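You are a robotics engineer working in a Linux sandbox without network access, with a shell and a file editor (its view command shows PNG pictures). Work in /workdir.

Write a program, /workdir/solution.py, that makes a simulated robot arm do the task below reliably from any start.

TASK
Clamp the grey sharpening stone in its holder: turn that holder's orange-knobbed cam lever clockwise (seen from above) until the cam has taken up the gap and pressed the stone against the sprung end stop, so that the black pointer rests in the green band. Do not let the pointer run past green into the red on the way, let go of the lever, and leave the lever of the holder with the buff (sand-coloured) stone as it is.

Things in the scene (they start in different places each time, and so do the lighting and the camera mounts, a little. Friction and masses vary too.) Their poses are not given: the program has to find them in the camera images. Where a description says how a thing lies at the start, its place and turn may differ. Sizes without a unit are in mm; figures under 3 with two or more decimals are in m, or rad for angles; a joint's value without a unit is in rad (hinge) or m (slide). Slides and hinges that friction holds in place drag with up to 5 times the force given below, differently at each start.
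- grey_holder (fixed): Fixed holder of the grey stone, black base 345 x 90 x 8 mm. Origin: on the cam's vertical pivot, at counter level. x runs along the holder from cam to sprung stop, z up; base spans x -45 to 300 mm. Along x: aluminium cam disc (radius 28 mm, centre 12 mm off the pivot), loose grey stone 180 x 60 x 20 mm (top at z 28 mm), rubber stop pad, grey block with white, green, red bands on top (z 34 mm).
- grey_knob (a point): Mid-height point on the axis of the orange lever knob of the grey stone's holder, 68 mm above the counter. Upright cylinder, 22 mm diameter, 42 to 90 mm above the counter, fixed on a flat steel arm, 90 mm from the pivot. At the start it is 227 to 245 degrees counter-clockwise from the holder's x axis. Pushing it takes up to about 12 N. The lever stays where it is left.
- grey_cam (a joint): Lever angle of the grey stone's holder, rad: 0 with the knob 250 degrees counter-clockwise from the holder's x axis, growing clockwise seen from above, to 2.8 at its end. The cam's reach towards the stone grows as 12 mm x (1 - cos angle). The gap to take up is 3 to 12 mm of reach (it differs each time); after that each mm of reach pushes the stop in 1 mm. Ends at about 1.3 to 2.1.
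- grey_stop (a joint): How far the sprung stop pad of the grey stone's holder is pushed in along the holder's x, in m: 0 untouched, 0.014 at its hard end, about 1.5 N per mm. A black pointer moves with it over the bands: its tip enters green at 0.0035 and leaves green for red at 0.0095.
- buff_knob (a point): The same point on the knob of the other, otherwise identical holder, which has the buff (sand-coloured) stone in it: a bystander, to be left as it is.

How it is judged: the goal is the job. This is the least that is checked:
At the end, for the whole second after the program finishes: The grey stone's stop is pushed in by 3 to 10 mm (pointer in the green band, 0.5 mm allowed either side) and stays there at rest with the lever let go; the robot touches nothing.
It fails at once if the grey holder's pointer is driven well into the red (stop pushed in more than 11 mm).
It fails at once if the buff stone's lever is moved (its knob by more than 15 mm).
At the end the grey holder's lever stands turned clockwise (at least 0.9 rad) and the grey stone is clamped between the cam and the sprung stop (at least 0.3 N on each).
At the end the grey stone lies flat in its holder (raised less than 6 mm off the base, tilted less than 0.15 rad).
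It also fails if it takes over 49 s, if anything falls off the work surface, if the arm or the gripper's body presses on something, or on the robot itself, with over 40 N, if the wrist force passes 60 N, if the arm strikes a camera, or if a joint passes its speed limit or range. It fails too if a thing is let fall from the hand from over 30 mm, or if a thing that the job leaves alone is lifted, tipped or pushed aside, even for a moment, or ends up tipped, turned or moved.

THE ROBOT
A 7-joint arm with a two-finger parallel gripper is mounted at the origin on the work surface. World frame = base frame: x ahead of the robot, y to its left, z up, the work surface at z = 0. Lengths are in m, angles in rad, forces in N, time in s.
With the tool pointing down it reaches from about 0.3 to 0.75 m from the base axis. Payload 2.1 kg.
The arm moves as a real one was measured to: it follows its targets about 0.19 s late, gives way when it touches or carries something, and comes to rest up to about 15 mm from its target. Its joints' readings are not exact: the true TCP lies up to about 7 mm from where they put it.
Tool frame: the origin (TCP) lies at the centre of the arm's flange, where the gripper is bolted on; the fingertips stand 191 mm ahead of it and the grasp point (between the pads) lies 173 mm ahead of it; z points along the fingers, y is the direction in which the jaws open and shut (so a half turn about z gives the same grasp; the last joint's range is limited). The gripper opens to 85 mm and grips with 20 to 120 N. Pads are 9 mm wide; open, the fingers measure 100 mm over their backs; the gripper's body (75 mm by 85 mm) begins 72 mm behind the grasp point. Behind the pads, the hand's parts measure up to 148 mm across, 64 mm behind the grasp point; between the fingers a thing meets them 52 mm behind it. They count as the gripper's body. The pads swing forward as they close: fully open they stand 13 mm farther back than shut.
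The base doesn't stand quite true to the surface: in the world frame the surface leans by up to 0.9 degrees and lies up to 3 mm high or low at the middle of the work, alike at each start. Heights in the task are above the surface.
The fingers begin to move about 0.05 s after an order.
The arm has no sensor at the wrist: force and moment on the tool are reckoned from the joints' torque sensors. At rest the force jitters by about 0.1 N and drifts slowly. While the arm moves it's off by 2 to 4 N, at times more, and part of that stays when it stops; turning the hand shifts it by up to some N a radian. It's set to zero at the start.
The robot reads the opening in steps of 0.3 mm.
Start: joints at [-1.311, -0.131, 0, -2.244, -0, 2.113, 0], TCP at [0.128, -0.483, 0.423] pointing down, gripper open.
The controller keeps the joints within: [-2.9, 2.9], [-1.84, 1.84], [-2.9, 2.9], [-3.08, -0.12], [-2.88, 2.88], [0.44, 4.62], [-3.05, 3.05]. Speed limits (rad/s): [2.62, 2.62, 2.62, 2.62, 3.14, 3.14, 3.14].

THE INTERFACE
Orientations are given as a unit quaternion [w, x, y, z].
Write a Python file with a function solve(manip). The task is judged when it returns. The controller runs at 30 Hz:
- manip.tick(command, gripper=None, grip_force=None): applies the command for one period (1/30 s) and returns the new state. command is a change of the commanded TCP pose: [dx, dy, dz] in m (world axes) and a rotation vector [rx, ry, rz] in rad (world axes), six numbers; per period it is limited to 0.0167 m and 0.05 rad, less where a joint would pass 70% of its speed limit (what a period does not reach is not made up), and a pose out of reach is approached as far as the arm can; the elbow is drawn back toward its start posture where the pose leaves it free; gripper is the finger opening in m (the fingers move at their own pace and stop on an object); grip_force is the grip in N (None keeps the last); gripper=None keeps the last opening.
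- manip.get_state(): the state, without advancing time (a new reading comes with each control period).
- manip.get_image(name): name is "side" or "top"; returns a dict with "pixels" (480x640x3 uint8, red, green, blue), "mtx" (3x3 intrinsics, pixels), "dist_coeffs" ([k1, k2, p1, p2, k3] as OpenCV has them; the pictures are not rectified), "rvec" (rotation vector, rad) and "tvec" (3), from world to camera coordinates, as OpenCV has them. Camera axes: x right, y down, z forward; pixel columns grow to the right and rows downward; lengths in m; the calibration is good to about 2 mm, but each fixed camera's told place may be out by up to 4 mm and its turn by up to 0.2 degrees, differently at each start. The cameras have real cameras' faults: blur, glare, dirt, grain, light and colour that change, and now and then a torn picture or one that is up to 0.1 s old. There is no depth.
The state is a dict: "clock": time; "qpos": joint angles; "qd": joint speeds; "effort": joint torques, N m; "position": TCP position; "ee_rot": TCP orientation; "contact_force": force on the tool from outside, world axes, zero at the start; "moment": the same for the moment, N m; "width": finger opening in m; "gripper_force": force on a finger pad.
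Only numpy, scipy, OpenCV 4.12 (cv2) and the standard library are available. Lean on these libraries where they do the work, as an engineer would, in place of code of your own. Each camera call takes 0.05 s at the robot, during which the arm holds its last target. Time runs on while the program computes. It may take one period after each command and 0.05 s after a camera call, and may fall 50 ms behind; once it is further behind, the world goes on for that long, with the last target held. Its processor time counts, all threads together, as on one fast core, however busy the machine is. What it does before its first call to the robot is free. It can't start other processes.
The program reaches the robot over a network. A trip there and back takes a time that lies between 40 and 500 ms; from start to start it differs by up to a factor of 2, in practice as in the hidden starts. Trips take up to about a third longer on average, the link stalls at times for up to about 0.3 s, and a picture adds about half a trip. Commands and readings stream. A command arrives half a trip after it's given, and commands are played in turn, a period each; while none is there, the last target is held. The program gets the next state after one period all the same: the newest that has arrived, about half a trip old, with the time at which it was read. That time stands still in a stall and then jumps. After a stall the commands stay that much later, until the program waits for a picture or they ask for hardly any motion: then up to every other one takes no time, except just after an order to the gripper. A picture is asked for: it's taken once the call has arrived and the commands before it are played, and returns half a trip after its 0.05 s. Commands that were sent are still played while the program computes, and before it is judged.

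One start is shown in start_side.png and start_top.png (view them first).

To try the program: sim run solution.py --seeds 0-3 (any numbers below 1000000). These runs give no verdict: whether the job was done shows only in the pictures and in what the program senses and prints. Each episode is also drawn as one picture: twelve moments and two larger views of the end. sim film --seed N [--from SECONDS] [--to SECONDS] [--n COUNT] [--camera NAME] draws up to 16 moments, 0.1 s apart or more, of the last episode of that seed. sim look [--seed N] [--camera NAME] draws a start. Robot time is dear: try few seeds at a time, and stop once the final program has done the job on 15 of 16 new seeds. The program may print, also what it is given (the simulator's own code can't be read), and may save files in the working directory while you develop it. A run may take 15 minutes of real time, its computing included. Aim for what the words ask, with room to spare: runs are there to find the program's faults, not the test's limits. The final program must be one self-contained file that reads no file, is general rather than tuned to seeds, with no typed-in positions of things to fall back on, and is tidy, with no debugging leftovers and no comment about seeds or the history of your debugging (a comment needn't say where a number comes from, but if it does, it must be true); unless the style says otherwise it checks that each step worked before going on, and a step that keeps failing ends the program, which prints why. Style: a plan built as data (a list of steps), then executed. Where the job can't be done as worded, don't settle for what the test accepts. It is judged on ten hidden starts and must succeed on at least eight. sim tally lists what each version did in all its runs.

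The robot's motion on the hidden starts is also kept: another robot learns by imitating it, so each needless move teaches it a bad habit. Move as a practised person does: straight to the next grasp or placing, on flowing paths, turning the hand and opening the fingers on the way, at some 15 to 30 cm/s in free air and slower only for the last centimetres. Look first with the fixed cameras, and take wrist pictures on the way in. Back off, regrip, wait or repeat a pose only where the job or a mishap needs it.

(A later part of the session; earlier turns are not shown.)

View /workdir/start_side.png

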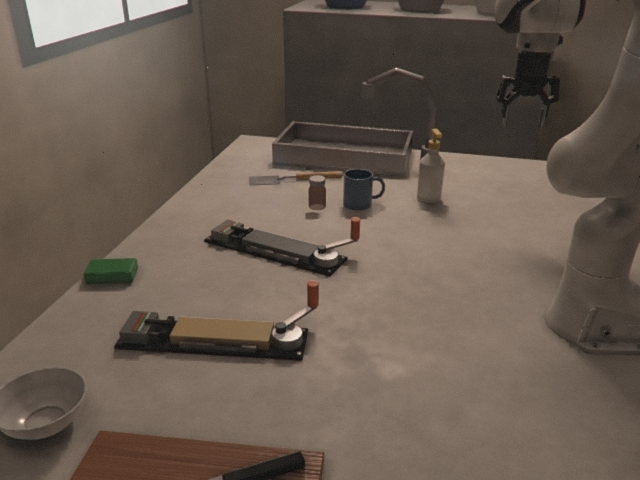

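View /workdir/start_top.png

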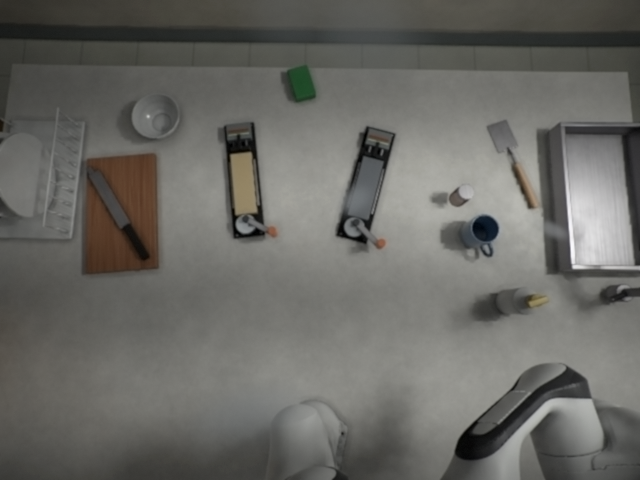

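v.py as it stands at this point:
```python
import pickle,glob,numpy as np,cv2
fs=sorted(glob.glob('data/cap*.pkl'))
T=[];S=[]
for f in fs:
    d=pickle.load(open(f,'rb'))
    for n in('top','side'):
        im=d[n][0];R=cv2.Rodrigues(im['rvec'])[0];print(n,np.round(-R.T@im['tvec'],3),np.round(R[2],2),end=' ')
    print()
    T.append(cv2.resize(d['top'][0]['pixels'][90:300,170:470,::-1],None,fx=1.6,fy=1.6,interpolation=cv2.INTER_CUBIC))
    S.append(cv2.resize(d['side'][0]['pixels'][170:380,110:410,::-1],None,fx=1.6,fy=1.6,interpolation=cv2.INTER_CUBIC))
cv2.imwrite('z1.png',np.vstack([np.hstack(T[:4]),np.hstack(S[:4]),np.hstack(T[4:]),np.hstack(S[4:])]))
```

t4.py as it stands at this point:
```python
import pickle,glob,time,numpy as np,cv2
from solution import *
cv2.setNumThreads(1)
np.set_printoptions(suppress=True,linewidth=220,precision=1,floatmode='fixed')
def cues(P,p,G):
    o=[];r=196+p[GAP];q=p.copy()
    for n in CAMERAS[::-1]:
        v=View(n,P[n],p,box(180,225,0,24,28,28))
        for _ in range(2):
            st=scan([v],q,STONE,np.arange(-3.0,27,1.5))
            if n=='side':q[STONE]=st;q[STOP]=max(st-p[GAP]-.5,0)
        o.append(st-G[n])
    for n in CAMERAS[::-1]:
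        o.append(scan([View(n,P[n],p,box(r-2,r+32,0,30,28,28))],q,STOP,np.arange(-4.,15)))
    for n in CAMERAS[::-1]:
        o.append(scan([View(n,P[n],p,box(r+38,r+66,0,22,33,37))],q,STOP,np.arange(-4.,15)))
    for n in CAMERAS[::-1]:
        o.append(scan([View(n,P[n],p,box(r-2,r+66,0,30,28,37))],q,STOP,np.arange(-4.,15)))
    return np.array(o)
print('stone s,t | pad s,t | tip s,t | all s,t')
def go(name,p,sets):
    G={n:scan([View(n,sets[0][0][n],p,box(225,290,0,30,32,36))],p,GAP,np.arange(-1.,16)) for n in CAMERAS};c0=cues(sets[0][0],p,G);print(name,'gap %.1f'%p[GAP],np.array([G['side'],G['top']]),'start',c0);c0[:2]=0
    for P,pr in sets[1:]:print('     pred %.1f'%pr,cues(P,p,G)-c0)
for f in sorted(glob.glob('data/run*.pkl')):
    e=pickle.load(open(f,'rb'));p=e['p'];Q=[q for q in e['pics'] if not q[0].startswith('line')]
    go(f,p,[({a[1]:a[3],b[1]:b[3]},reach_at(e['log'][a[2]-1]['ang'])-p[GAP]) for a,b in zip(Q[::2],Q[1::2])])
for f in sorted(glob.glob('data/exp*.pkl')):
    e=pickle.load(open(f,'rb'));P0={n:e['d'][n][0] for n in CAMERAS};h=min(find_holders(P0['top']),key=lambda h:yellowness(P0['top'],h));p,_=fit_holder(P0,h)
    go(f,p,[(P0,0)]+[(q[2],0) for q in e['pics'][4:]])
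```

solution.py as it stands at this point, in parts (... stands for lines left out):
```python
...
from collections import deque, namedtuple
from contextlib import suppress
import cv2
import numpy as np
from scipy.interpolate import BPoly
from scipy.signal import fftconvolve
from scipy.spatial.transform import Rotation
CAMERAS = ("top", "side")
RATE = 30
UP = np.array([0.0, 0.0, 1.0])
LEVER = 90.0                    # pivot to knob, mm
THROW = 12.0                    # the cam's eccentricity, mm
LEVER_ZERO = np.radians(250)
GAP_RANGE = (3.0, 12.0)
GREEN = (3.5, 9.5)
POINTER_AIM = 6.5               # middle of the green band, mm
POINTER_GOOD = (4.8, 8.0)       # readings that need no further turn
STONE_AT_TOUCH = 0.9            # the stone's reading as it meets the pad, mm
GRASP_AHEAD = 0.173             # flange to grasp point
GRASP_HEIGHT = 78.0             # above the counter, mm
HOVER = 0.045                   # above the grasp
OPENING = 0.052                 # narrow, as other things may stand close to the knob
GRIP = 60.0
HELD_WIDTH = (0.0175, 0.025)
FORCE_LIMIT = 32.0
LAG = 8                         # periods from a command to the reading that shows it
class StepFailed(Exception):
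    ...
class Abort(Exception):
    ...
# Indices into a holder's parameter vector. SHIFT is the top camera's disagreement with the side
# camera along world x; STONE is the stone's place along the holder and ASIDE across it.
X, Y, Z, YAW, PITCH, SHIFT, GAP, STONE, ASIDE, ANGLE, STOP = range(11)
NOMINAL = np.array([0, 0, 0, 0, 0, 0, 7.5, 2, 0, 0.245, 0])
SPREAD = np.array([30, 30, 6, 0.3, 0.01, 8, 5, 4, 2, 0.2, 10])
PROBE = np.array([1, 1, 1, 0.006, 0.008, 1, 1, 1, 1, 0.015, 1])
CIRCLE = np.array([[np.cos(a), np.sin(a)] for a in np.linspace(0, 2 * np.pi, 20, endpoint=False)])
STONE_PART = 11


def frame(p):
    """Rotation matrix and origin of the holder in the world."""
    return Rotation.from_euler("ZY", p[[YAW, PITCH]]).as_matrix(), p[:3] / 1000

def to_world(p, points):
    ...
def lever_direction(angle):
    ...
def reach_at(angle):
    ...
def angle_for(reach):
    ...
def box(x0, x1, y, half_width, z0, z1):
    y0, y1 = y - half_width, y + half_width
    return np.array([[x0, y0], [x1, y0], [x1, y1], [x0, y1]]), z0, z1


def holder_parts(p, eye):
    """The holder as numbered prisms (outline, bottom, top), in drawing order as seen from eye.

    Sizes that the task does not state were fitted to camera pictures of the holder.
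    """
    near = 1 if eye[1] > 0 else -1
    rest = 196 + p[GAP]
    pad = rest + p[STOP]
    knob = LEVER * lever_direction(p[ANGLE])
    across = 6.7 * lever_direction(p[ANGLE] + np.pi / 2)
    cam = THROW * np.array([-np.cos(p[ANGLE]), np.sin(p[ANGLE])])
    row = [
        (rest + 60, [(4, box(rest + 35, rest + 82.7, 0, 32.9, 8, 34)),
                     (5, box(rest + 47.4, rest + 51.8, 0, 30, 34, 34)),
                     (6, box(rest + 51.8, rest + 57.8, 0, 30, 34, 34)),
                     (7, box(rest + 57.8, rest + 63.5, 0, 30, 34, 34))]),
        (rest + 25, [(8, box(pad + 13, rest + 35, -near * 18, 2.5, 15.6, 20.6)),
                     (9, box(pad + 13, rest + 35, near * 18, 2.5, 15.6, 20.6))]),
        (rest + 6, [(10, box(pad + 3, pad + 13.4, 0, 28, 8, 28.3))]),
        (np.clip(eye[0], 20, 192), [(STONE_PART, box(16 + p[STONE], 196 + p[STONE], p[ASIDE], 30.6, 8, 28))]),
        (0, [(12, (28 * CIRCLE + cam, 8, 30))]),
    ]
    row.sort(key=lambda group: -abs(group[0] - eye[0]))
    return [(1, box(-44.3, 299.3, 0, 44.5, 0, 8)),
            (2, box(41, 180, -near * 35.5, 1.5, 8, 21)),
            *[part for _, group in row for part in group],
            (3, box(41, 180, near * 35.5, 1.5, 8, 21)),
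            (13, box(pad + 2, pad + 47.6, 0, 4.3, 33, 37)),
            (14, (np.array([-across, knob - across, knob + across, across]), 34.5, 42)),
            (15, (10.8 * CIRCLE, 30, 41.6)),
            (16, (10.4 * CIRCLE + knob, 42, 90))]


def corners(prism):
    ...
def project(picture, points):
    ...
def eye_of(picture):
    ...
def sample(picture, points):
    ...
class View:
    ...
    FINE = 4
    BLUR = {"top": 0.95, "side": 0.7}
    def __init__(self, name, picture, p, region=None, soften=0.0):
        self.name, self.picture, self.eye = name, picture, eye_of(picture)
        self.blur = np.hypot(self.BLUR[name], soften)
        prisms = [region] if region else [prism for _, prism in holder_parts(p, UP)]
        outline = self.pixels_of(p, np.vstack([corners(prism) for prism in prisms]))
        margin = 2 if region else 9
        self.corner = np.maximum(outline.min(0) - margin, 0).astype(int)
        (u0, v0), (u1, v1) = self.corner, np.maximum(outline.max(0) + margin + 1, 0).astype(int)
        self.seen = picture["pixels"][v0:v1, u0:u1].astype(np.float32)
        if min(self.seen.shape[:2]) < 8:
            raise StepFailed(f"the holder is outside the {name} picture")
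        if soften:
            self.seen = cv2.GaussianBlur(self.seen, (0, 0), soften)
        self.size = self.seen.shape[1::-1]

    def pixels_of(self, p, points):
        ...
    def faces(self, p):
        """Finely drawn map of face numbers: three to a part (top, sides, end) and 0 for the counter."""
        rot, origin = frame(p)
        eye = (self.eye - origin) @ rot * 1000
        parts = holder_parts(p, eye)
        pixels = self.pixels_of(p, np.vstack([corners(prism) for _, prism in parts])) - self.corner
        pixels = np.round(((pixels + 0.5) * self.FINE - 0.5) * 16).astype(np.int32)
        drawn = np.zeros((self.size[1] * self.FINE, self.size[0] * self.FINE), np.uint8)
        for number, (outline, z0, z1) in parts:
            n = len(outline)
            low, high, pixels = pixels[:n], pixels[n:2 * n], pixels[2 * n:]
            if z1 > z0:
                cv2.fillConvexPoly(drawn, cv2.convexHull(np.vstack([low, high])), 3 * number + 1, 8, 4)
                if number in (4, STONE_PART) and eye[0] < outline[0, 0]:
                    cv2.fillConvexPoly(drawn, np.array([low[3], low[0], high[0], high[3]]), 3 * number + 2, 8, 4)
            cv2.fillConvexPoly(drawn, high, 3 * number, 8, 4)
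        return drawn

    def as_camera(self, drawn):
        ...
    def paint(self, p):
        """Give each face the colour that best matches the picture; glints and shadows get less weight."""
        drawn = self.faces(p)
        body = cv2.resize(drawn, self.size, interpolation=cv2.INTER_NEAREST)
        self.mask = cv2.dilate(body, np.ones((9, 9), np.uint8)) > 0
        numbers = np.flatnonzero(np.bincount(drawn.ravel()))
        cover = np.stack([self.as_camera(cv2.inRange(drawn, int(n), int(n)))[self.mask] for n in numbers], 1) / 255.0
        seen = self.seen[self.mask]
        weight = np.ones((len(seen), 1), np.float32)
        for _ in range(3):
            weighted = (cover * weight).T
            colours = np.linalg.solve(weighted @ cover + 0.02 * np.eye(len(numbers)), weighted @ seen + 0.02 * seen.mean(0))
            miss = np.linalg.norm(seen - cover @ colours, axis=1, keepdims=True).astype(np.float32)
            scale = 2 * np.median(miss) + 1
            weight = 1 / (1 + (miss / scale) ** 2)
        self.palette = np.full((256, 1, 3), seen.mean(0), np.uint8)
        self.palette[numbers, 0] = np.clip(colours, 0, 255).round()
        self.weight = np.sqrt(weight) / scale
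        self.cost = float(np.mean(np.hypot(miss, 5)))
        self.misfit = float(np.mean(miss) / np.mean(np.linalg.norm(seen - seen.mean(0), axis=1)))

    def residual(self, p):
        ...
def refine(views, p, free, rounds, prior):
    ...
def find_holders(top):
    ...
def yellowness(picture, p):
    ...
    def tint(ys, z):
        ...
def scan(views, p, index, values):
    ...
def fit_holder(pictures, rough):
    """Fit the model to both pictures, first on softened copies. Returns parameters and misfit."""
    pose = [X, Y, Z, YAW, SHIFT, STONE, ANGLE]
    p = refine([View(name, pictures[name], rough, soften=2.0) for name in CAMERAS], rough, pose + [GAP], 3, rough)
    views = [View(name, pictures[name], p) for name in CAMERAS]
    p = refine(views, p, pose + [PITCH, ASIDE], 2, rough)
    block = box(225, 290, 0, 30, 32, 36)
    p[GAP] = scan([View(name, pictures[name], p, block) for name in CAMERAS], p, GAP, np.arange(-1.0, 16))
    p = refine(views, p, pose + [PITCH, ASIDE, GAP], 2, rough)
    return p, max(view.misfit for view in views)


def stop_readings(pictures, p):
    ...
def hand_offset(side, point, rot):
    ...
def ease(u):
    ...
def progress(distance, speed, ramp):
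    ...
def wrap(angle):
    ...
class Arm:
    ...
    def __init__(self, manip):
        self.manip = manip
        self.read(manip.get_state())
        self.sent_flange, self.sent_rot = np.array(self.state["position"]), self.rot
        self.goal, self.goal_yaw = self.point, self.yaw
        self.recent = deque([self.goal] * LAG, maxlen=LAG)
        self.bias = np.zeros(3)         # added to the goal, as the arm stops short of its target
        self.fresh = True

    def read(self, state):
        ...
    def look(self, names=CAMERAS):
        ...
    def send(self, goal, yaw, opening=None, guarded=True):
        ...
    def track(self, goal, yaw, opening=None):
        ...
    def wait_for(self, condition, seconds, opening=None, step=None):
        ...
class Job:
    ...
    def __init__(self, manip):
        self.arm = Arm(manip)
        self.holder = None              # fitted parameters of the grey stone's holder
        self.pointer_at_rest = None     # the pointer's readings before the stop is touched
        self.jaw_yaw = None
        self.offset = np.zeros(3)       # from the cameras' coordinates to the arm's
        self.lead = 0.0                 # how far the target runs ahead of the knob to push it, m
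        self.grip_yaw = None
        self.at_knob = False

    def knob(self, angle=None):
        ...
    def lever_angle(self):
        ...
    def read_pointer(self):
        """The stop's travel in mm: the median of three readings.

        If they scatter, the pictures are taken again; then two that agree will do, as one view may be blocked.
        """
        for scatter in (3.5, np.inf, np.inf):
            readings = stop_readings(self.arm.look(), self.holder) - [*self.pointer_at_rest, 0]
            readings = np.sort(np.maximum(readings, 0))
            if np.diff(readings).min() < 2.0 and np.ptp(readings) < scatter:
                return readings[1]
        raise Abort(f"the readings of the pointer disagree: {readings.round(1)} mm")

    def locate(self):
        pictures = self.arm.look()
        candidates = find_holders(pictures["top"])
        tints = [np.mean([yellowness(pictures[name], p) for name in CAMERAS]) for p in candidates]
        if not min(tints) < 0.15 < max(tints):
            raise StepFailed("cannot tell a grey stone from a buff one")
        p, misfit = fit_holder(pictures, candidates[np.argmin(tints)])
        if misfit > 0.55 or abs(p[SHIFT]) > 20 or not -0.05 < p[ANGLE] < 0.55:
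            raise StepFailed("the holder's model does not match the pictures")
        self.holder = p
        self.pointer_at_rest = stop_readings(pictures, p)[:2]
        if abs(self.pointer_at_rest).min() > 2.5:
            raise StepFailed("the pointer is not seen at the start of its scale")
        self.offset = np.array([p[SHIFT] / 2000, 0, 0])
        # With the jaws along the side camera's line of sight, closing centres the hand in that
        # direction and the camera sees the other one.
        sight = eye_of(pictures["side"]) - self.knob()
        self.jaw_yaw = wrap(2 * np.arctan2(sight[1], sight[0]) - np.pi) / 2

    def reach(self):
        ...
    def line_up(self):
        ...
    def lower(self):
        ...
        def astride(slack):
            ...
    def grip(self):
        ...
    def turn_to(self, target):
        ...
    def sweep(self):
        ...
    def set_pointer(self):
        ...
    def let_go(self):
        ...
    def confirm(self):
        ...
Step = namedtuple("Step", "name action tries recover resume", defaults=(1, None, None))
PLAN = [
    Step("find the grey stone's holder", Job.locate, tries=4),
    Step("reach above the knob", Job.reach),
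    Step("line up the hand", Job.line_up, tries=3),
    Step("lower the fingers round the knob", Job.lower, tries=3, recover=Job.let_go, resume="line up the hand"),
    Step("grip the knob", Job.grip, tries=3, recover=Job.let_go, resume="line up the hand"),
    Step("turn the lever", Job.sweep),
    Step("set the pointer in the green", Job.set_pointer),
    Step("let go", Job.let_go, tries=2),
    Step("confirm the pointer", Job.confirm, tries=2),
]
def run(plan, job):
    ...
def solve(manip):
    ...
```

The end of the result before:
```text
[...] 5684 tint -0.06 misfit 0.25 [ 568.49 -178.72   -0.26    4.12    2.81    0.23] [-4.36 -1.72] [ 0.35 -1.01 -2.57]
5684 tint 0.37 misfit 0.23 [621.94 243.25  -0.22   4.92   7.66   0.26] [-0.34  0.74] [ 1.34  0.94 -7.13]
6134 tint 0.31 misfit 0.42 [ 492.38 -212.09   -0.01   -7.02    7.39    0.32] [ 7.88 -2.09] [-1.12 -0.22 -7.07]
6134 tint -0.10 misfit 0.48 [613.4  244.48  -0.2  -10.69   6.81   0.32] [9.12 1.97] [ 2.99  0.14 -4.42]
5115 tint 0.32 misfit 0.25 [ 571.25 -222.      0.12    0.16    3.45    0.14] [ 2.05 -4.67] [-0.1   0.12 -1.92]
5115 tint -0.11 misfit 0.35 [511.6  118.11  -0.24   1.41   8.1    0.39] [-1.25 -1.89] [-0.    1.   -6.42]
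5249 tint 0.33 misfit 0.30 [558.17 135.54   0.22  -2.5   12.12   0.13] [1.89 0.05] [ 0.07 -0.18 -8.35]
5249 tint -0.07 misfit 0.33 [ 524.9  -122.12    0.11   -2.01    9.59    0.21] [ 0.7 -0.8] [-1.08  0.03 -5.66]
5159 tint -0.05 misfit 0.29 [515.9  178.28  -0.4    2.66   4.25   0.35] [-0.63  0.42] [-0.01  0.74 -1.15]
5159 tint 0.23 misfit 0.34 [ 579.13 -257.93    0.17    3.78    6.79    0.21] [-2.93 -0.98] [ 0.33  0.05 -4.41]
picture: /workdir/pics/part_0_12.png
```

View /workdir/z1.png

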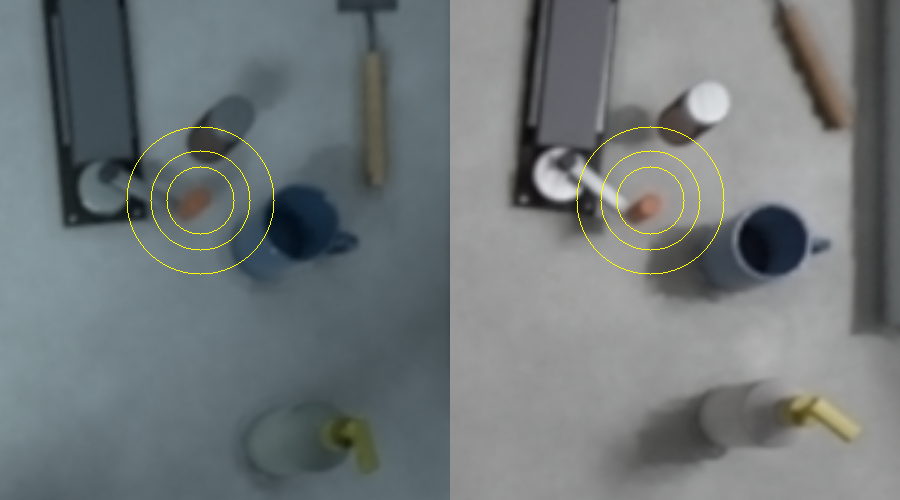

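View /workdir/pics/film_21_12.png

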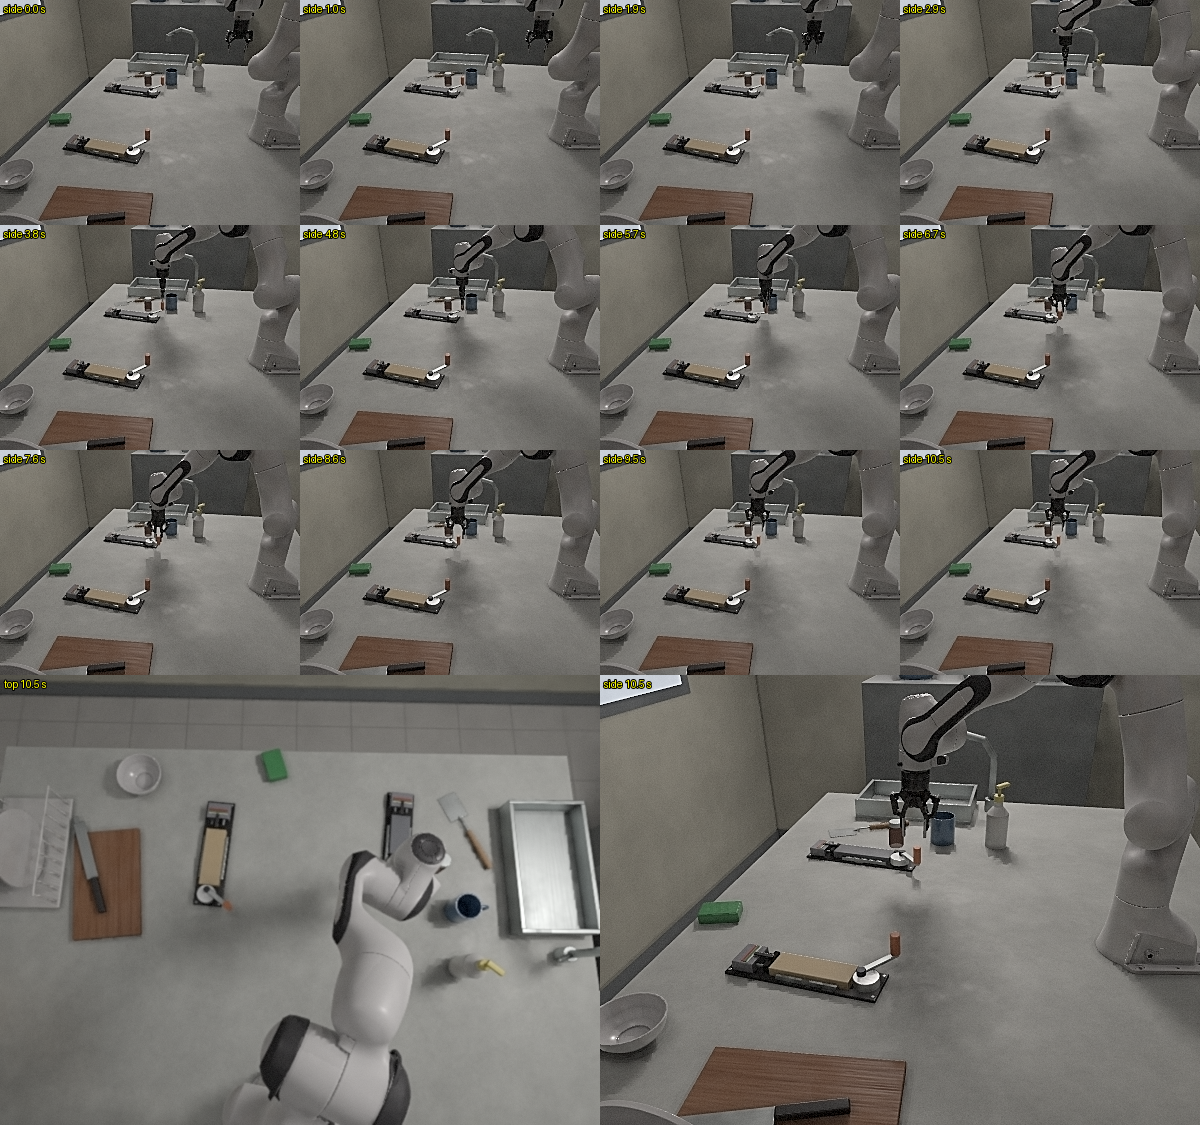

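```bash
cd /workdir; python3 - <<'E'
s=open('solution.py').read()
def rep(a,b):
    global s
    assert a in s,a
    s=s.replace(a,b)
rep("""    p = refine(views, p, pose + [PITCH, ASIDE, GAP], 2, rough)
""","""    knob = (24 * CIRCLE + LEVER * lever_direction(p[ANGLE]), 42, 90)
    angles = p[ANGLE] + np.linspace(-0.15, 0.15, 11)
    p[ANGLE] = scan([View(name, pictures[name], p, knob) for name in CAMERAS], p, ANGLE, angles)
    p = refine(views, p, pose + [PITCH, ASIDE, GAP], 2, rough)
""")
rep("""        body = cv2.resize(drawn, self.size, interpolation=cv2.INTER_NEAREST)
        self.mask = cv2.dilate(body, np.ones((9, 9), np.uint8)) > 0
""","""        body = cv2.resize(drawn, self.size, interpolation=cv2.INTER_NEAREST)
        self.mask = (cv2.dilate(body, np.ones((9, 9), np.uint8)) > 0) | self.close_up
""")
rep("""        self.blur = np.hypot""","""        self.close_up = region is not None      # a close-up is matched whole, else only near the holder
        self.blur = np.hypot""")
rep("misfit > 0.55","misfit > 0.65")
rep("if not min(tints) < 0.15 < max(tints):","if min(tints) > 0.15 or max(tints) < 0.1 or np.ptp(tints) < 0.15:")
open('solution.py','w').write(s)
E
cat > t6.py <<'E'
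import pickle,glob,numpy as np,cv2
from solution import *
np.set_printoptions(suppress=True,linewidth=220,precision=2);o=[];S=[]
for f in sorted(glob.glob('data/cap*.pkl')):d=pickle.load(open(f,'rb'));S.append({n:d[n][0] for n in CAMERAS})
for f in sorted(glob.glob('data/run*.pkl'))[4:]:e=pickle.load(open(f,'rb'));S.append({q[1]:q[3] for q in e['pics'][:2]})
for P in S:
    for h in find_holders(P['top']):
        p,m=fit_holder(P,h);q=refine([View(n,P[n],p) for n in CAMERAS],p,list(range(10)),10,h);print(p[[X,Y,GAP,ANGLE]],(q-p)[[X,Y,GAP,ANGLE]],'%.2f'%m)
        k=[*90*lever_direction(p[ANGLE])];uv=project(P['side'],to_world(p,[k+[42],k+[90]]));c=uv.mean(0).astype(int)-[14,20]
        im=P['side']['pixels'][c[1]:c[1]+40,c[0]:c[0]+28];im=cv2.resize(im,None,fx=7,fy=7,interpolation=cv2.INTER_CUBIC);a=((uv-c+.5)*7).astype(int);cv2.line(im,tuple(a[0]),tuple(a[1]),(0,255,255));o.append(im)
cv2.imwrite('z1.png',np.vstack([np.hstack(o[i:i+7]) for i in range(0,28,7)])[...,::-1])
E
export OMP_NUM_THREADS=1 OPENBLAS_NUM_THREADS=1; python3 t6.py; python3 t4.py | cut -c1-110
```

View /workdir/z1.png

```text
[ 458.91 -161.36    8.87    0.38] [ 0.13  0.02 -0.05  0.  ] 0.26
[504.85 196.63   8.98   0.18] [ 0.03  0.   -0.13 -0.  ] 0.23
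[ 558.45 -173.18    5.03    0.38] [ 0.2  -0.69  0.47  0.02] 0.27
[510.07 176.46   8.67   0.29] [-0.02 -0.02  0.21  0.  ] 0.30
[567.79 194.76   0.53   0.14] [-0.04  0.07  0.17 -0.  ] 0.20
[ 627.15 -293.46    4.18    0.21] [ 0.78 -0.18 -0.15  0.02] 0.34
[ 547.23 -155.13    4.68    0.36] [ 0.1  -0.17 -0.24  0.  ] 0.24
[556.73 237.71   5.37   0.15] [-0.16  0.09  0.23 -0.  ] 0.33
[ 626.56 -192.04    9.63    0.1 ] [ 0.13 -0.19 -0.1   0.  ] 0.27
[500.43 260.24   2.93   0.34] [-0.12 -0.01  0.13 -0.  ] 0.25
[558.33 187.1    7.29   0.22] [-0.06 -0.02  0.23 -0.  ] 0.24
[ 582.95 -236.15    5.56    0.36] [ 0.18 -0.47  0.04  0.01] 0.24
[ 569.38 -172.11    2.28    0.42] [ 0.15  0.08  0.05 -0.  ] 0.32
[590.7  130.63  11.89   0.21] [-0.26  0.08  0.6  -0.  ] 0.37
[ 502.51 -272.5    10.41    0.26] [-0.08  0.23 -0.31 -0.  ] 0.29
[536.42 242.47   9.52   0.36] [ 0.85 -0.14 -0.67  0.01] 0.26
[559.13 248.48   5.08   0.22] [ 0.3  -0.26 -0.08  0.  ] 0.29
[ 602.11 -333.86   10.91    0.22] [0.2  0.05 0.41 0.  ] 0.27
[ 568.4  -178.66    2.83    0.23] [-0.05 -0.23  0.    0.  ] 0.25
[621.92 243.3    7.62   0.26] [-0.33  0.3   0.82 -0.  ] 0.22
[ 492.38 -212.11    7.39    0.32] [ 0.2   0.16 -0.09  0.01] 0.43
[613.5  244.42   6.71   0.33] [ 0.49 -0.52  0.16  0.01] 0.48
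[ 571.27 -221.99    3.46    0.14] [ 0.41 -0.99 -0.23  0.01] 0.25
[511.59 118.1    7.98   0.39] [-0.05  0.06  1.04  0.  ] 0.35
[558.17 135.53  12.1    0.13] [ 1.14  0.   -0.94  0.01] 0.30
[ 524.96 -122.19    9.55    0.21] [ 1.17  0.07 -0.7   0.02] 0.33
[515.92 178.28   4.26   0.35] [ 0.03 -0.11 -0.02 -0.  ] 0.29
[ 579.16 -257.94    6.77    0.21] [ 0.22 -0.25 -0.14  0.  ] 0.34
stone s,t | pad s,t | tip s,t | all s,t
data/run220232_4589.pkl gap 8.9 [9.0 8.8] start [-5.8 -4.7 -0.1 -0.3 -0.4 -0.4 -0.2 -0.3]
     pred 5.5 [6.7 5.1 4.7 2.5 5.6 5.8 5.0 3.2]
     pred 5.3 [6.6 5.7 4.9 3.5 5.5 6.9 5.1 4.4]
data/run220233_5100.pkl gap 8.7 [8.7 7.8] start [-5.6 -3.7  0.4 -1.7  0.9 -0.5  0.6 -0.4]
     pred 5.5 [6.4 8.1 5.4 5.6 4.3 6.4 5.3 4.4]
     pred 6.3 [6.3 8.2 5.4 5.8 4.3 6.4 5.3 4.6]
data/run220234_5907.pkl gap 11.9 [11.3 14.2] start [ -7.7 -10.7  -0.3  -0.7   0.1  -0.1  -0.2   0.2]
     pred 5.6 [8.0 4.6 6.9 7.0 6.4 7.1 6.9 6.6]
     pred 6.5 [7.8 4.6 6.8 7.1 6.0 7.2 6.8 6.7]
data/run220234_6270.pkl gap 4.3 [3.8 4.3] start [-2.9 -3.8  1.2 -0.8  0.3 -0.1  1.1  0.1]
     pred 5.5 [4.6 3.0 2.9 0.3 2.6 2.5 2.6 2.5]
     pred 9.0 [7.9 6.3 5.6 3.9 5.6 7.2 5.7 7.5]
     pred 8.9 [7.8 6.3 5.5 3.9 5.7 7.3 5.6 7.5]
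data/run220290_6020.pkl gap 11.0 [11.5 10.4] start [-7.7 -6.7  0.6 -1.0  0.0 -1.2  0.6 -1.0]
     pred 5.5 [6.5 7.2 5.2 5.6 3.8 6.3 4.1 5.9]
     pred 6.2 [6.7 7.1 5.4 5.9 3.7 6.5 4.2 6.7]
data/run220291_5684.pkl gap 2.8 [1.6 3.3] start [-0.5 -0.8 -1.1 -1.0 -0.5  0.7 -0.9  0.4]
     pred 5.7 [5.6 3.6 4.1 4.4 1.4 4.5 3.8 4.4]
     pred 7.8 [7.5 6.5 6.4 7.1 7.5 7.1 6.1 6.0]
     pred 8.0 [7.5 6.5 6.3 6.9 7.2 7.0 5.9 5.9]
data/run220293_6134.pkl gap 6.8 [ 6.7 15.0] start [ -3.4 -10.4   0.2   3.7   0.2   2.3   0.1   3.0]
     pred 5.5 [ 6.7 -2.8  5.3  3.4  4.8  4.8  5.4  4.1]
     pred 6.8 [8.5 0.1 7.2 6.5 6.5 7.8 7.3 5.7]
     pred 7.8 [ 8.2 -0.5  7.1  7.0  6.8  7.5  7.1  5.8]
data/run220296_5115.pkl gap 8.1 [8.6 7.9] start [-6.0 -5.4  1.0 -1.0  1.3  0.4  1.0  0.0]
     pred 5.5 [4.5 5.8 4.4 3.9 3.2 4.8 4.6 5.1]
     pred 7.2 [7.1 7.9 5.9 7.0 5.0 9.0 6.3 6.1]
     pred 7.2 [6.6 7.9 5.9 6.0 5.9 5.6 6.2 5.4]
     pred 8.1 [6.8 8.0 5.9 6.1 5.2 9.0 6.2 5.7]
     pred 8.1 [6.6 8.0 5.9 6.0 5.1 9.0 6.2 5.4]
data/run220308_5249.pkl gap 9.6 [9.5 8.3] start [-4.7 -4.4  0.2 -1.8 -0.4 -0.1  0.0 -1.1]
     pred 5.5 [ 8.3  8.5  6.7  5.8  6.1 11.7  6.6  7.5]
     pred 5.5 [ 8.3  8.3  6.6  5.7  6.0 11.8  6.6  7.4]
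     pred 5.5 [ 8.3  8.7  6.6  5.9  6.1 11.8  6.6  7.2]
     pred 5.5 [ 8.2  8.7  6.7  5.8  6.0 11.7  6.6  7.0]
data/run220309_5159.pkl gap 4.3 [3.1 4.8] start [ 0.9 -1.6  0.8  0.0 -0.5 -0.3  0.8  0.0]
     pred 5.5 [7.9 5.0 4.4 4.0 1.5 5.2 4.4 4.4]
     pred 5.5 [8.0 5.0 4.4 3.8 1.5 5.2 4.4 4.3]
     pred 6.3 [8.0 4.9 4.5 3.9 1.5 5.2 4.6 4.3]
     pred 6.3 [7.9 4.9 4.6 3.9 1.5 5.2 4.7 4.3]
data/exp4591.pkl gap 8.9 [9.0 8.7] start [-5.8 -4.7 -0.1 -0.1 -0.4 -0.4 -0.2 -0.2]
     pred 0.0 [-3.3 -2.4  0.0 -1.8 -0.0 -0.4  0.0 -1.0]
     pred 0.0 [-1.1 -1.5 -0.1 -2.0  0.0 -0.5 -0.1 -1.3]
     pred 0.0 [ 0.4 -1.1 -0.4 -1.9  0.0 -0.5 -0.2 -1.3]
     pred 0.0 [ 2.0  0.4  0.6 -0.7  1.3  1.3  0.8  0.3]
     pred 0.0 [ 2.0  0.9  0.8 -0.0  1.3  1.4  1.0  0.7]
data/exp5083.pkl gap 8.7 [8.8 7.8] start [-5.7 -3.7  0.4 -1.6  0.8 -0.5  0.6 -0.6]
     pred 0.0 [-0.6  1.1 -0.1 -1.0  0.0  0.1 -0.1 -0.1]
     pred 0.0 [1.9 3.8 1.2 2.3 1.1 2.6 1.1 2.0]
     pred 0.0 [4.1 5.5 3.3 2.9 1.8 4.1 3.2 2.9]
     pred 0.0 [6.1 7.2 5.1 5.2 4.0 6.2 5.1 4.4]
     pred 0.0 [6.1 7.0 5.1 5.1 4.0 5.7 5.1 4.3]
data/exp6264.pkl gap 4.2 [3.7 4.3] start [-3.1 -3.8  1.1 -0.8  0.3 -0.1  1.0  0.1]
     pred 0.0 [-1.3 -2.3 -0.0  0.0 -0.0  0.0 -0.0  0.1]
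     pred 0.0 [ 1.2 -0.3  0.0 -0.3 -0.0  0.0 -0.1  0.0]
     pred 0.0 [2.7 1.1 1.2 2.3 1.6 1.5 1.1 1.9]
     pred 0.0 [4.6 3.0 3.1 1.2 2.4 2.7 2.6 2.9]
     pred 0.0 [4.8 3.0 3.0 0.7 2.4 2.8 2.5 3.3]
```

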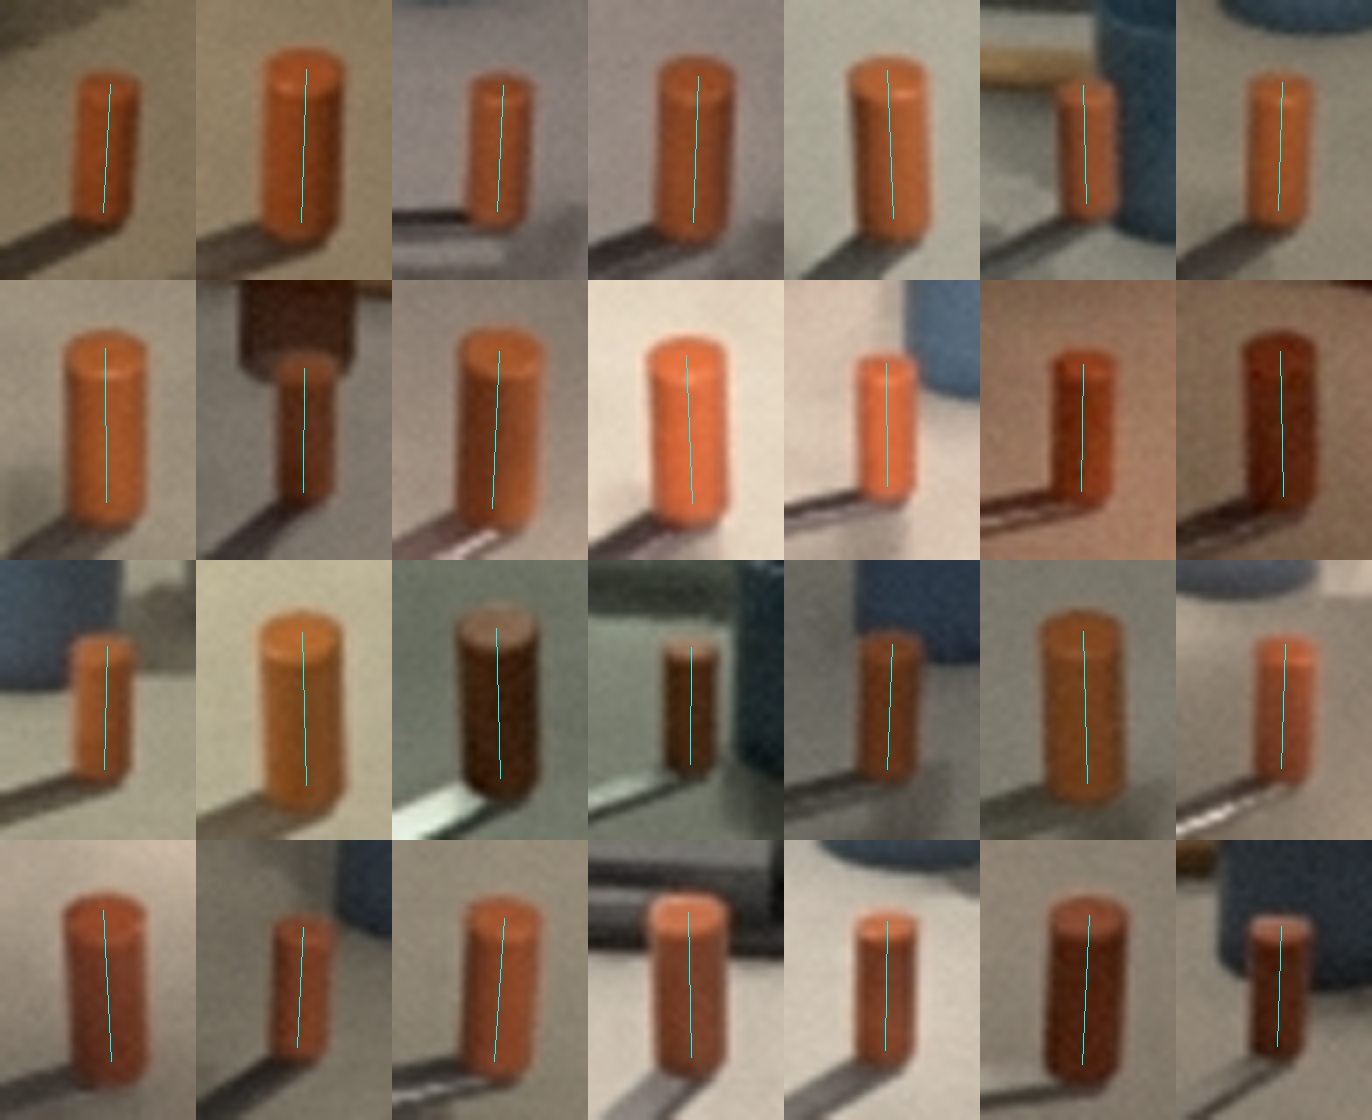

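```bash
cd /workdir; python3 - <<'E'
s=open('solution.py').read()
def rep(a,b):
    global s
    assert a in s,a
    s=s.replace(a,b)
rep("""            colours = np.linalg.solve(weighted @ cover + 0.02 * np.eye(len(numbers)), weighted @ seen + 0.02 * seen.mean(0))
""","""            colours = np.linalg.solve(weighted @ cover + 0.02 * np.eye(len(numbers)),
                                      weighted @ seen + 0.02 * seen.mean(0))
""")
rep("""        cover = np.stack([self.as_camera(cv2.inRange(drawn, int(n), int(n)))[self.mask] for n in numbers], 1) / 255.0
""","""        cover = np.stack([self.as_camera(cv2.inRange(drawn, n, n))[self.mask] for n in numbers.tolist()], 1) / 255
""")
rep('''        """The stop's travel in mm: the median of three readings.

        If they scatter, the pictures are taken again; then two that agree will do, as one view may be blocked.
''','''        """The stop's travel in mm: the median of three readings.

        If they scatter, new pictures are taken; then two that agree will do, as one view may be blocked.
''')
rep("""        self.grip_yaw = None
        self.at_knob = False
""","""        self.grip_yaw = None            # the hand's turn as it gripped the knob
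        self.at_knob = False            # whether the fingers are down beside the knob
""")
rep("""        self.fresh = True
""","""        self.fresh = True               # false while the link stalls
""")
rep("STONE_PART = 11","BLOCK_PART, STONE_PART = 4, 11")
rep("[(4, box(rest + 35","[(BLOCK_PART, box(rest + 35")
rep("number in (4, STONE_PART)","number in (BLOCK_PART, STONE_PART)")
rep("""    Sizes that the task does not state were fitted to camera pictures of the holder.
""","""    Parts: 1 base, 2-3 rails, 4 block, 5-7 bands, 8-9 rods, 10 pad, 11 stone, 12 cam, 13 pointer,
    14 lever arm, 15 hub, 16 knob. The sizes are the task's, completed and adjusted to match pictures.
""")
open('solution.py','w').write(s)
E
sed -n '/^# ------.* motion/,$p' solution.py; sim run solution.py --seeds 100-107
```

```text
# ---------------------------------------------------------------------------------------- motion

def ease(u):
    u = np.clip(u, 0, 1)
    return u * u * (3 - 2 * u)


def progress(distance, speed, ramp):
    """Fractions of a move, one to a period: smooth ramps of `ramp` seconds about a steady speed."""
    duration = max(distance / speed + ramp, 2 * ramp)
    t = np.arange(0.5, duration * RATE) / RATE
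    travelled = np.cumsum(ease(t / ramp) * ease((duration - t) / ramp))
    return travelled / travelled[-1]


def wrap(angle):
    return (angle + np.pi) % (2 * np.pi) - np.pi


class Arm:
    """Steers the grasp point with the tool pointing down, and keeps the latest readings."""

    def __init__(self, manip):
        self.manip = manip
        self.read(manip.get_state())
        self.sent_flange, self.sent_rot = np.array(self.state["position"]), self.rot
        self.goal, self.goal_yaw = self.point, self.yaw
        self.recent = deque([self.goal] * LAG, maxlen=LAG)
        self.bias = np.zeros(3)         # added to the goal, as the arm stops short of its target
        self.fresh = True               # false while the link stalls

    def read(self, state):
        self.state = state
        self.rot = Rotation.from_quat(state["ee_rot"], scalar_first=True)
        self.point = state["position"] + self.rot.apply(GRASP_AHEAD * UP)
        self.across = self.rot.apply([1, 0, 0])
        self.yaw = np.arctan2(self.across[1], self.across[0])
        self.width = state["width"]

    def look(self, names=CAMERAS):
        pictures = {name: self.manip.get_image(name) for name in names}
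        self.read(self.manip.get_state())
        return pictures

    def send(self, goal, yaw, opening=None, guarded=True):
        flange = goal + self.bias + GRASP_AHEAD * UP
        rot = Rotation.from_euler("xz", [np.pi, yaw])
        command = np.r_[flange - self.sent_flange, (rot * self.sent_rot.inv()).as_rotvec()]
        clock = self.state["clock"]
        self.read(self.manip.tick(command, opening, GRIP))
        self.fresh = self.state["clock"] > clock
        self.sent_flange, self.sent_rot, self.goal, self.goal_yaw = flange, rot, goal, yaw
        self.recent.append(goal)
        force = np.linalg.norm(self.state["contact_force"])
        if guarded and force > FORCE_LIMIT:
            raise Abort(f"the hand meets a force of {force:.0f} N")

    def track(self, goal, yaw, opening=None):
        """Send a goal in free air, working off the level error whenever the hand moves slowly sideways."""
        sideways = np.linalg.norm((goal - self.recent[0])[:2])
        if self.fresh and sideways < 0.015:
            error = np.clip((self.recent[0] - self.point)[:2], -0.006, 0.006)
            self.bias[:2] = np.clip(self.bias[:2] + 0.09 * error, -0.02, 0.02)
        self.send(goal, yaw, opening)

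    def wait_for(self, condition, seconds, opening=None, step=None):
        """Keep the goal until the condition holds; returns whether it did."""
        for _ in range(round(seconds * RATE)):
            if condition():
                return True
            (step or self.send)(self.goal, self.goal_yaw, opening)
        return condition()


# --------------------------------------------------------------------------------------- the job

class Job:
    """The steps of the plan and what they have found out so far."""

    def __init__(self, manip):
        self.arm = Arm(manip)
        self.holder = None              # fitted parameters of the grey stone's holder
        self.pointer_at_rest = None     # the pointer's readings before the stop is touched
        self.jaw_yaw = None
        self.offset = np.zeros(3)       # from the cameras' coordinates to the arm's
        self.lead = 0.0                 # how far the target runs ahead of the knob to push it, m
        self.grip_yaw = None            # the hand's turn as it gripped the knob
        self.at_knob = False            # whether the fingers are down beside the knob

    def knob(self, angle=None):
        """Where the arm's grasp point belongs with the lever at this angle (by default as found)."""
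        angle = self.holder[ANGLE] if angle is None else angle
        return to_world(self.holder, [*LEVER * lever_direction(angle), GRASP_HEIGHT]) + self.offset

    def lever_angle(self):
        """The lever's angle, from the place of the hand that holds it."""
        rot, origin = frame(self.holder)
        x, y, _ = (self.arm.point - self.offset - origin) @ rot
        return wrap(LEVER_ZERO - np.arctan2(y, x))

    def read_pointer(self):
        """The stop's travel in mm: the median of three readings.

        If they scatter, new pictures are taken; then two that agree will do, as one view may be blocked.
        """
        for scatter in (3.5, np.inf, np.inf):
            readings = stop_readings(self.arm.look(), self.holder) - [*self.pointer_at_rest, 0]
            readings = np.sort(np.maximum(readings, 0))
            if np.diff(readings).min() < 2.0 and np.ptp(readings) < scatter:
                return readings[1]
        raise Abort(f"the readings of the pointer disagree: {readings.round(1)} mm")

    def locate(self):
        pictures = self.arm.look()
        candidates = find_holders(pictures["top"])
        tints = [np.mean([yellowness(pictures[name], p) for name in CAMERAS]) for p in candidates]
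        if min(tints) > 0.15 or max(tints) < 0.1 or np.ptp(tints) < 0.15:
            raise StepFailed("cannot tell a grey stone from a buff one")
        p, misfit = fit_holder(pictures, candidates[np.argmin(tints)])
        if misfit > 0.65 or abs(p[SHIFT]) > 20 or not -0.05 < p[ANGLE] < 0.55:
            raise StepFailed("the holder's model does not match the pictures")
        self.holder = p
        self.pointer_at_rest = stop_readings(pictures, p)[:2]
        if abs(self.pointer_at_rest).min() > 2.5:
            raise StepFailed("the pointer is not seen at the start of its scale")
        self.offset = np.array([p[SHIFT] / 2000, 0, 0])
        # With the jaws along the side camera's line of sight, closing centres the hand in that
        # direction and the camera sees the other one.
        sight = eye_of(pictures["side"]) - self.knob()
        self.jaw_yaw = wrap(2 * np.arctan2(sight[1], sight[0]) - np.pi) / 2

    def reach(self):
        """One curve that stays high over the things on the counter and comes down above the knob."""
        arm = self.arm
        start, yaw, end = arm.goal, arm.goal_yaw, self.knob() + HOVER * UP
        corner = np.r_[end[:2], start[2]]
        curve = BPoly(np.array([start, (start + corner) / 2, corner, end])[:, None], [0, 1])
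        u = np.linspace(0, 1, 200)
        length = np.r_[0, np.cumsum(np.linalg.norm(np.diff(curve(u), axis=0), axis=1))]
        for done in progress(length[-1], 0.3, 0.55):
            arm.track(curve(np.interp(done * length[-1], length, u)),
                      yaw + ease(done / 0.95) * (self.jaw_yaw - yaw), OPENING)
        if not arm.wait_for(lambda: np.linalg.norm(arm.point - end) < 0.012, 2.0, step=arm.track):
            raise StepFailed("the hand did not arrive above the knob")

    def line_up(self):
        arm = self.arm
        shift, symmetry = hand_offset(arm.look(["side"])["side"], arm.point, arm.rot)
        if symmetry < 0.25 or abs(shift) > 0.018:
            raise StepFailed("the hand is not seen in the side picture")
        self.offset = -shift * np.r_[arm.across[:2], 0]

    def lower(self):
        arm = self.arm
        start, end = arm.goal, self.knob()
        free_force = arm.state["contact_force"][2]
        self.at_knob = True
        for done in progress(HOVER, 0.1, 0.3):
            share = np.array([1 - (1 - done) ** 3] * 2 + [done])
            arm.track(start + share * (end - start), self.jaw_yaw)
            if arm.state["contact_force"][2] - free_force > 10:
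                raise StepFailed("a finger came down on something")

        def astride(slack):
            return abs((arm.point - end) @ arm.across) < slack and abs(arm.point[2] - end[2]) < 0.01
        if not arm.wait_for(lambda: astride(0.0015), 1.2, step=arm.track) and not astride(0.004):
            raise StepFailed("the fingers are not astride the knob")

    def grip(self):
        arm = self.arm
        arm.wait_for(lambda: arm.width < HELD_WIDTH[1] and arm.state["gripper_force"] > GRIP / 2, 1.5, opening=0.0)
        if not HELD_WIDTH[0] < arm.width < HELD_WIDTH[1]:
            raise StepFailed(f"the fingers closed to {1000 * arm.width:.0f} mm, not on the knob")
        self.offset[:2] += (arm.point - self.knob())[:2]
        arm.bias += arm.goal - self.knob()
        arm.goal = self.knob()
        self.grip_yaw = arm.goal_yaw

    def turn_to(self, target):
        """Carry the knob round to a lever angle, the hand turning with it.

        The arm gives way under the lever's friction but the hand's turn does not. So the target is led
        along the arc until the knob keeps step with the hand's turn, whatever the link's delay.
        """
        arm = self.arm
        zero_yaw = self.grip_yaw + self.holder[ANGLE]
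        start = zero_yaw - arm.goal_yaw
        path = start + progress(abs(target - start), 1.1, 0.4) * (target - start)
        direction = np.sign(target - start)
        preload = 0.006 * direction - self.lead if self.lead * direction <= 0 else 0.0
        for i in range(len(path) + 2 * RATE):
            angle = path[min(i, len(path) - 1)]
            behind = wrap(zero_yaw - arm.yaw - self.lever_angle())
            if i >= len(path) and direction * (target - self.lever_angle()) < 0.04:
                return
            if i >= len(path) + LAG and abs(wrap(arm.yaw - arm.goal_yaw)) < 0.06:
                behind = target - self.lever_angle()
            self.lead += (i < 10) * preload / 10 + arm.fresh * 0.07 * behind * LEVER / 1000
            self.lead = np.clip(self.lead, -0.05, 0.05)
            arm.bias[:2] *= 0.93
            tangent = frame(self.holder)[0] @ [*lever_direction(angle + np.pi / 2), 0]
            arm.send(self.knob(angle) + self.lead * tangent, zero_yaw - angle)
            if arm.width < 0.012:
                raise Abort("the knob slipped out of the fingers")
        if abs(target - self.lever_angle()) > 0.15:
            raise StepFailed("the lever does not follow the hand")

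    def sweep(self):
        self.turn_to(angle_for(np.clip(self.holder[GAP], *GAP_RANGE) + POINTER_AIM))

    def set_pointer(self):
        """Read the pointer, and turn on by what is missing until it is well inside the green."""
        for _ in range(4):
            travel = self.read_pointer()
            if POINTER_GOOD[0] < travel < POINTER_GOOD[1]:
                return
            reach = reach_at(self.lever_angle()) + POINTER_AIM - travel
            if reach > GAP_RANGE[1] + GREEN[1]:
                break
            self.turn_to(angle_for(reach))
        raise StepFailed(f"the pointer does not follow the lever (last read at {travel:.1f} mm)")

    def let_go(self):
        """Take the push off the knob, open the fingers and rise clear of it."""
        arm = self.arm
        start, rest, yaw = arm.goal, np.r_[arm.point[:2], arm.goal[2]], arm.goal_yaw
        for i in range(1, 9):
            arm.send(start + ease(i / 8) * (rest - start), yaw, OPENING if i > 4 else None, guarded=False)
        self.lead = 0.0
        for _ in range(2 * RATE):
            if arm.width > 0.032:
                break
            arm.send(rest, yaw, OPENING, guarded=False)
        else:
            raise StepFailed("the fingers did not open")
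        end = np.r_[rest[:2], self.knob()[2] + HOVER + 0.015]
        for done in progress(end[2] - rest[2], 0.18, 0.3):
            arm.send(rest + done * (end - rest), yaw, guarded=False)
        self.at_knob = False
        if not arm.wait_for(lambda: arm.point[2] > end[2] - 0.015, 1.5):
            raise StepFailed("the hand did not rise clear of the knob")

    def confirm(self):
        travel = self.read_pointer()
        if not GREEN[0] < travel < GREEN[1]:
            raise StepFailed(f"the pointer rests at {travel:.1f} mm, outside the green")
        print(f"Done: the pointer rests at {travel:.1f} mm (green is {GREEN[0]} to {GREEN[1]} mm).")


# After a failure a step with tries left runs `recover`, and the plan goes on from the step `resume`.
Step = namedtuple("Step", "name action tries recover resume", defaults=(1, None, None))

PLAN = [
    Step("find the grey stone's holder", Job.locate, tries=4),
    Step("reach above the knob", Job.reach),
    Step("line up the hand", Job.line_up, tries=3),
    Step("lower the fingers round the knob", Job.lower, tries=3, recover=Job.let_go, resume="line up the hand"),
    Step("grip the knob", Job.grip, tries=3, recover=Job.let_go, resume="line up the hand"),
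    Step("turn the lever", Job.sweep),
    Step("set the pointer in the green", Job.set_pointer),
    Step("let go", Job.let_go, tries=2),
    Step("confirm the pointer", Job.confirm, tries=2),
]


def run(plan, job):
    names = [step.name for step in plan]
    failures = dict.fromkeys(names, 0)
    index = 0
    while index < len(plan):
        step = plan[index]
        try:
            step.action(job)
            index += 1
        except (StepFailed, Abort) as problem:
            failures[step.name] += 1
            if isinstance(problem, Abort) or failures[step.name] == step.tries:
                raise Abort(f"could not {step.name}: {problem}") from problem
            print(f"Trying again to {step.name}: {problem}")
            if step.recover:
                step.recover(job)
            index = names.index(step.resume or step.name)


def solve(manip):
    job = Job(manip)
    try:
        run(PLAN, job)
    except (StepFailed, Abort) as problem:
        print(f"Stopped: {problem}")
        if job.at_knob:
            with suppress(StepFailed, Abort):
                job.let_go()
seed 100: ran (11.67 s, 1.27 s of it while the program computed)
  peaks (forces smoothed over 0.04 s; joint_speed as a share of its limit): {'wrist_N': 11.67, 'joint_speed': 0.43}
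  printed:
    Done: the pointer rests at 6.6 mm (green is 3.5 to 9.5 mm).
seed 101: ran (10.97 s, 1.03 s of it while the program computed)
  peaks (forces smoothed over 0.04 s; joint_speed as a share of its limit): {'wrist_N': 9.06, 'joint_speed': 0.4}
  printed:
    Done: the pointer rests at 5.1 mm (green is 3.5 to 9.5 mm).
seed 102: ran (12.27 s, 1.37 s of it while the program computed)
  peaks (forces smoothed over 0.04 s; joint_speed as a share of its limit): {'wrist_N': 8.9, 'joint_speed': 0.42}
  printed:
    Done: the pointer rests at 6.6 mm (green is 3.5 to 9.5 mm).
seed 103: ran (9.46 s, 1.01 s of it while the program computed)
  peaks (forces smoothed over 0.04 s; joint_speed as a share of its limit): {'wrist_N': 7.04, 'joint_speed': 0.39}
  printed:
    Done: the pointer rests at 6.1 mm (green is 3.5 to 9.5 mm).
seed 104: ran (12.52 s, 1.31 s of it while the program computed)
  peaks (forces smoothed over 0.04 s; joint_speed as a share of its limit): {'wrist_N': 17.4, 'joint_speed': 0.39}
  printed:
    Done: the pointer rests at 6.2 mm (green is 3.5 to 9.5 mm).
seed 105: ran (12.84 s, 1.31 s of it while the program computed)
  peaks (forces smoothed over 0.04 s; joint_speed as a share of its limit): {'wrist_N': 7.56, 'joint_speed': 0.4}
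  printed:
    Done: the pointer rests at 6.1 mm (green is 3.5 to 9.5 mm).
seed 106: ran (10.6 s, 0.95 s of it while the program computed)
  peaks (forces smoothed over 0.04 s; joint_speed as a share of its limit): {'wrist_N': 9.66, 'joint_speed': 0.41}
  printed:
    Done: the pointer rests at 4.9 mm (green is 3.5 to 9.5 mm).
seed 107: ran (12.4 s, 1.16 s of it while the program computed)
  peaks (forces smoothed over 0.04 s; joint_speed as a share of its limit): {'wrist_N': 22.97, 'joint_speed': 0.39}
  printed:
    Done: the pointer rests at 5.8 mm (green is 3.5 to 9.5 mm).
seed 100 drawn, picture: /workdir/pics/film_29_100.png
seed 101 drawn, picture: /workdir/pics/film_29_101.png
seed 102 drawn, picture: /workdir/pics/film_29_102.png
seed 103 drawn, picture: /workdir/pics/film_29_103.png
seed 104 drawn, picture: /workdir/pics/film_29_104.png
seed 105 drawn, picture: /workdir/pics/film_29_105.png
seed 106 drawn, picture: /workdir/pics/film_29_106.png
seed 107 drawn, picture: /workdir/pics/film_29_107.png
8 run
```

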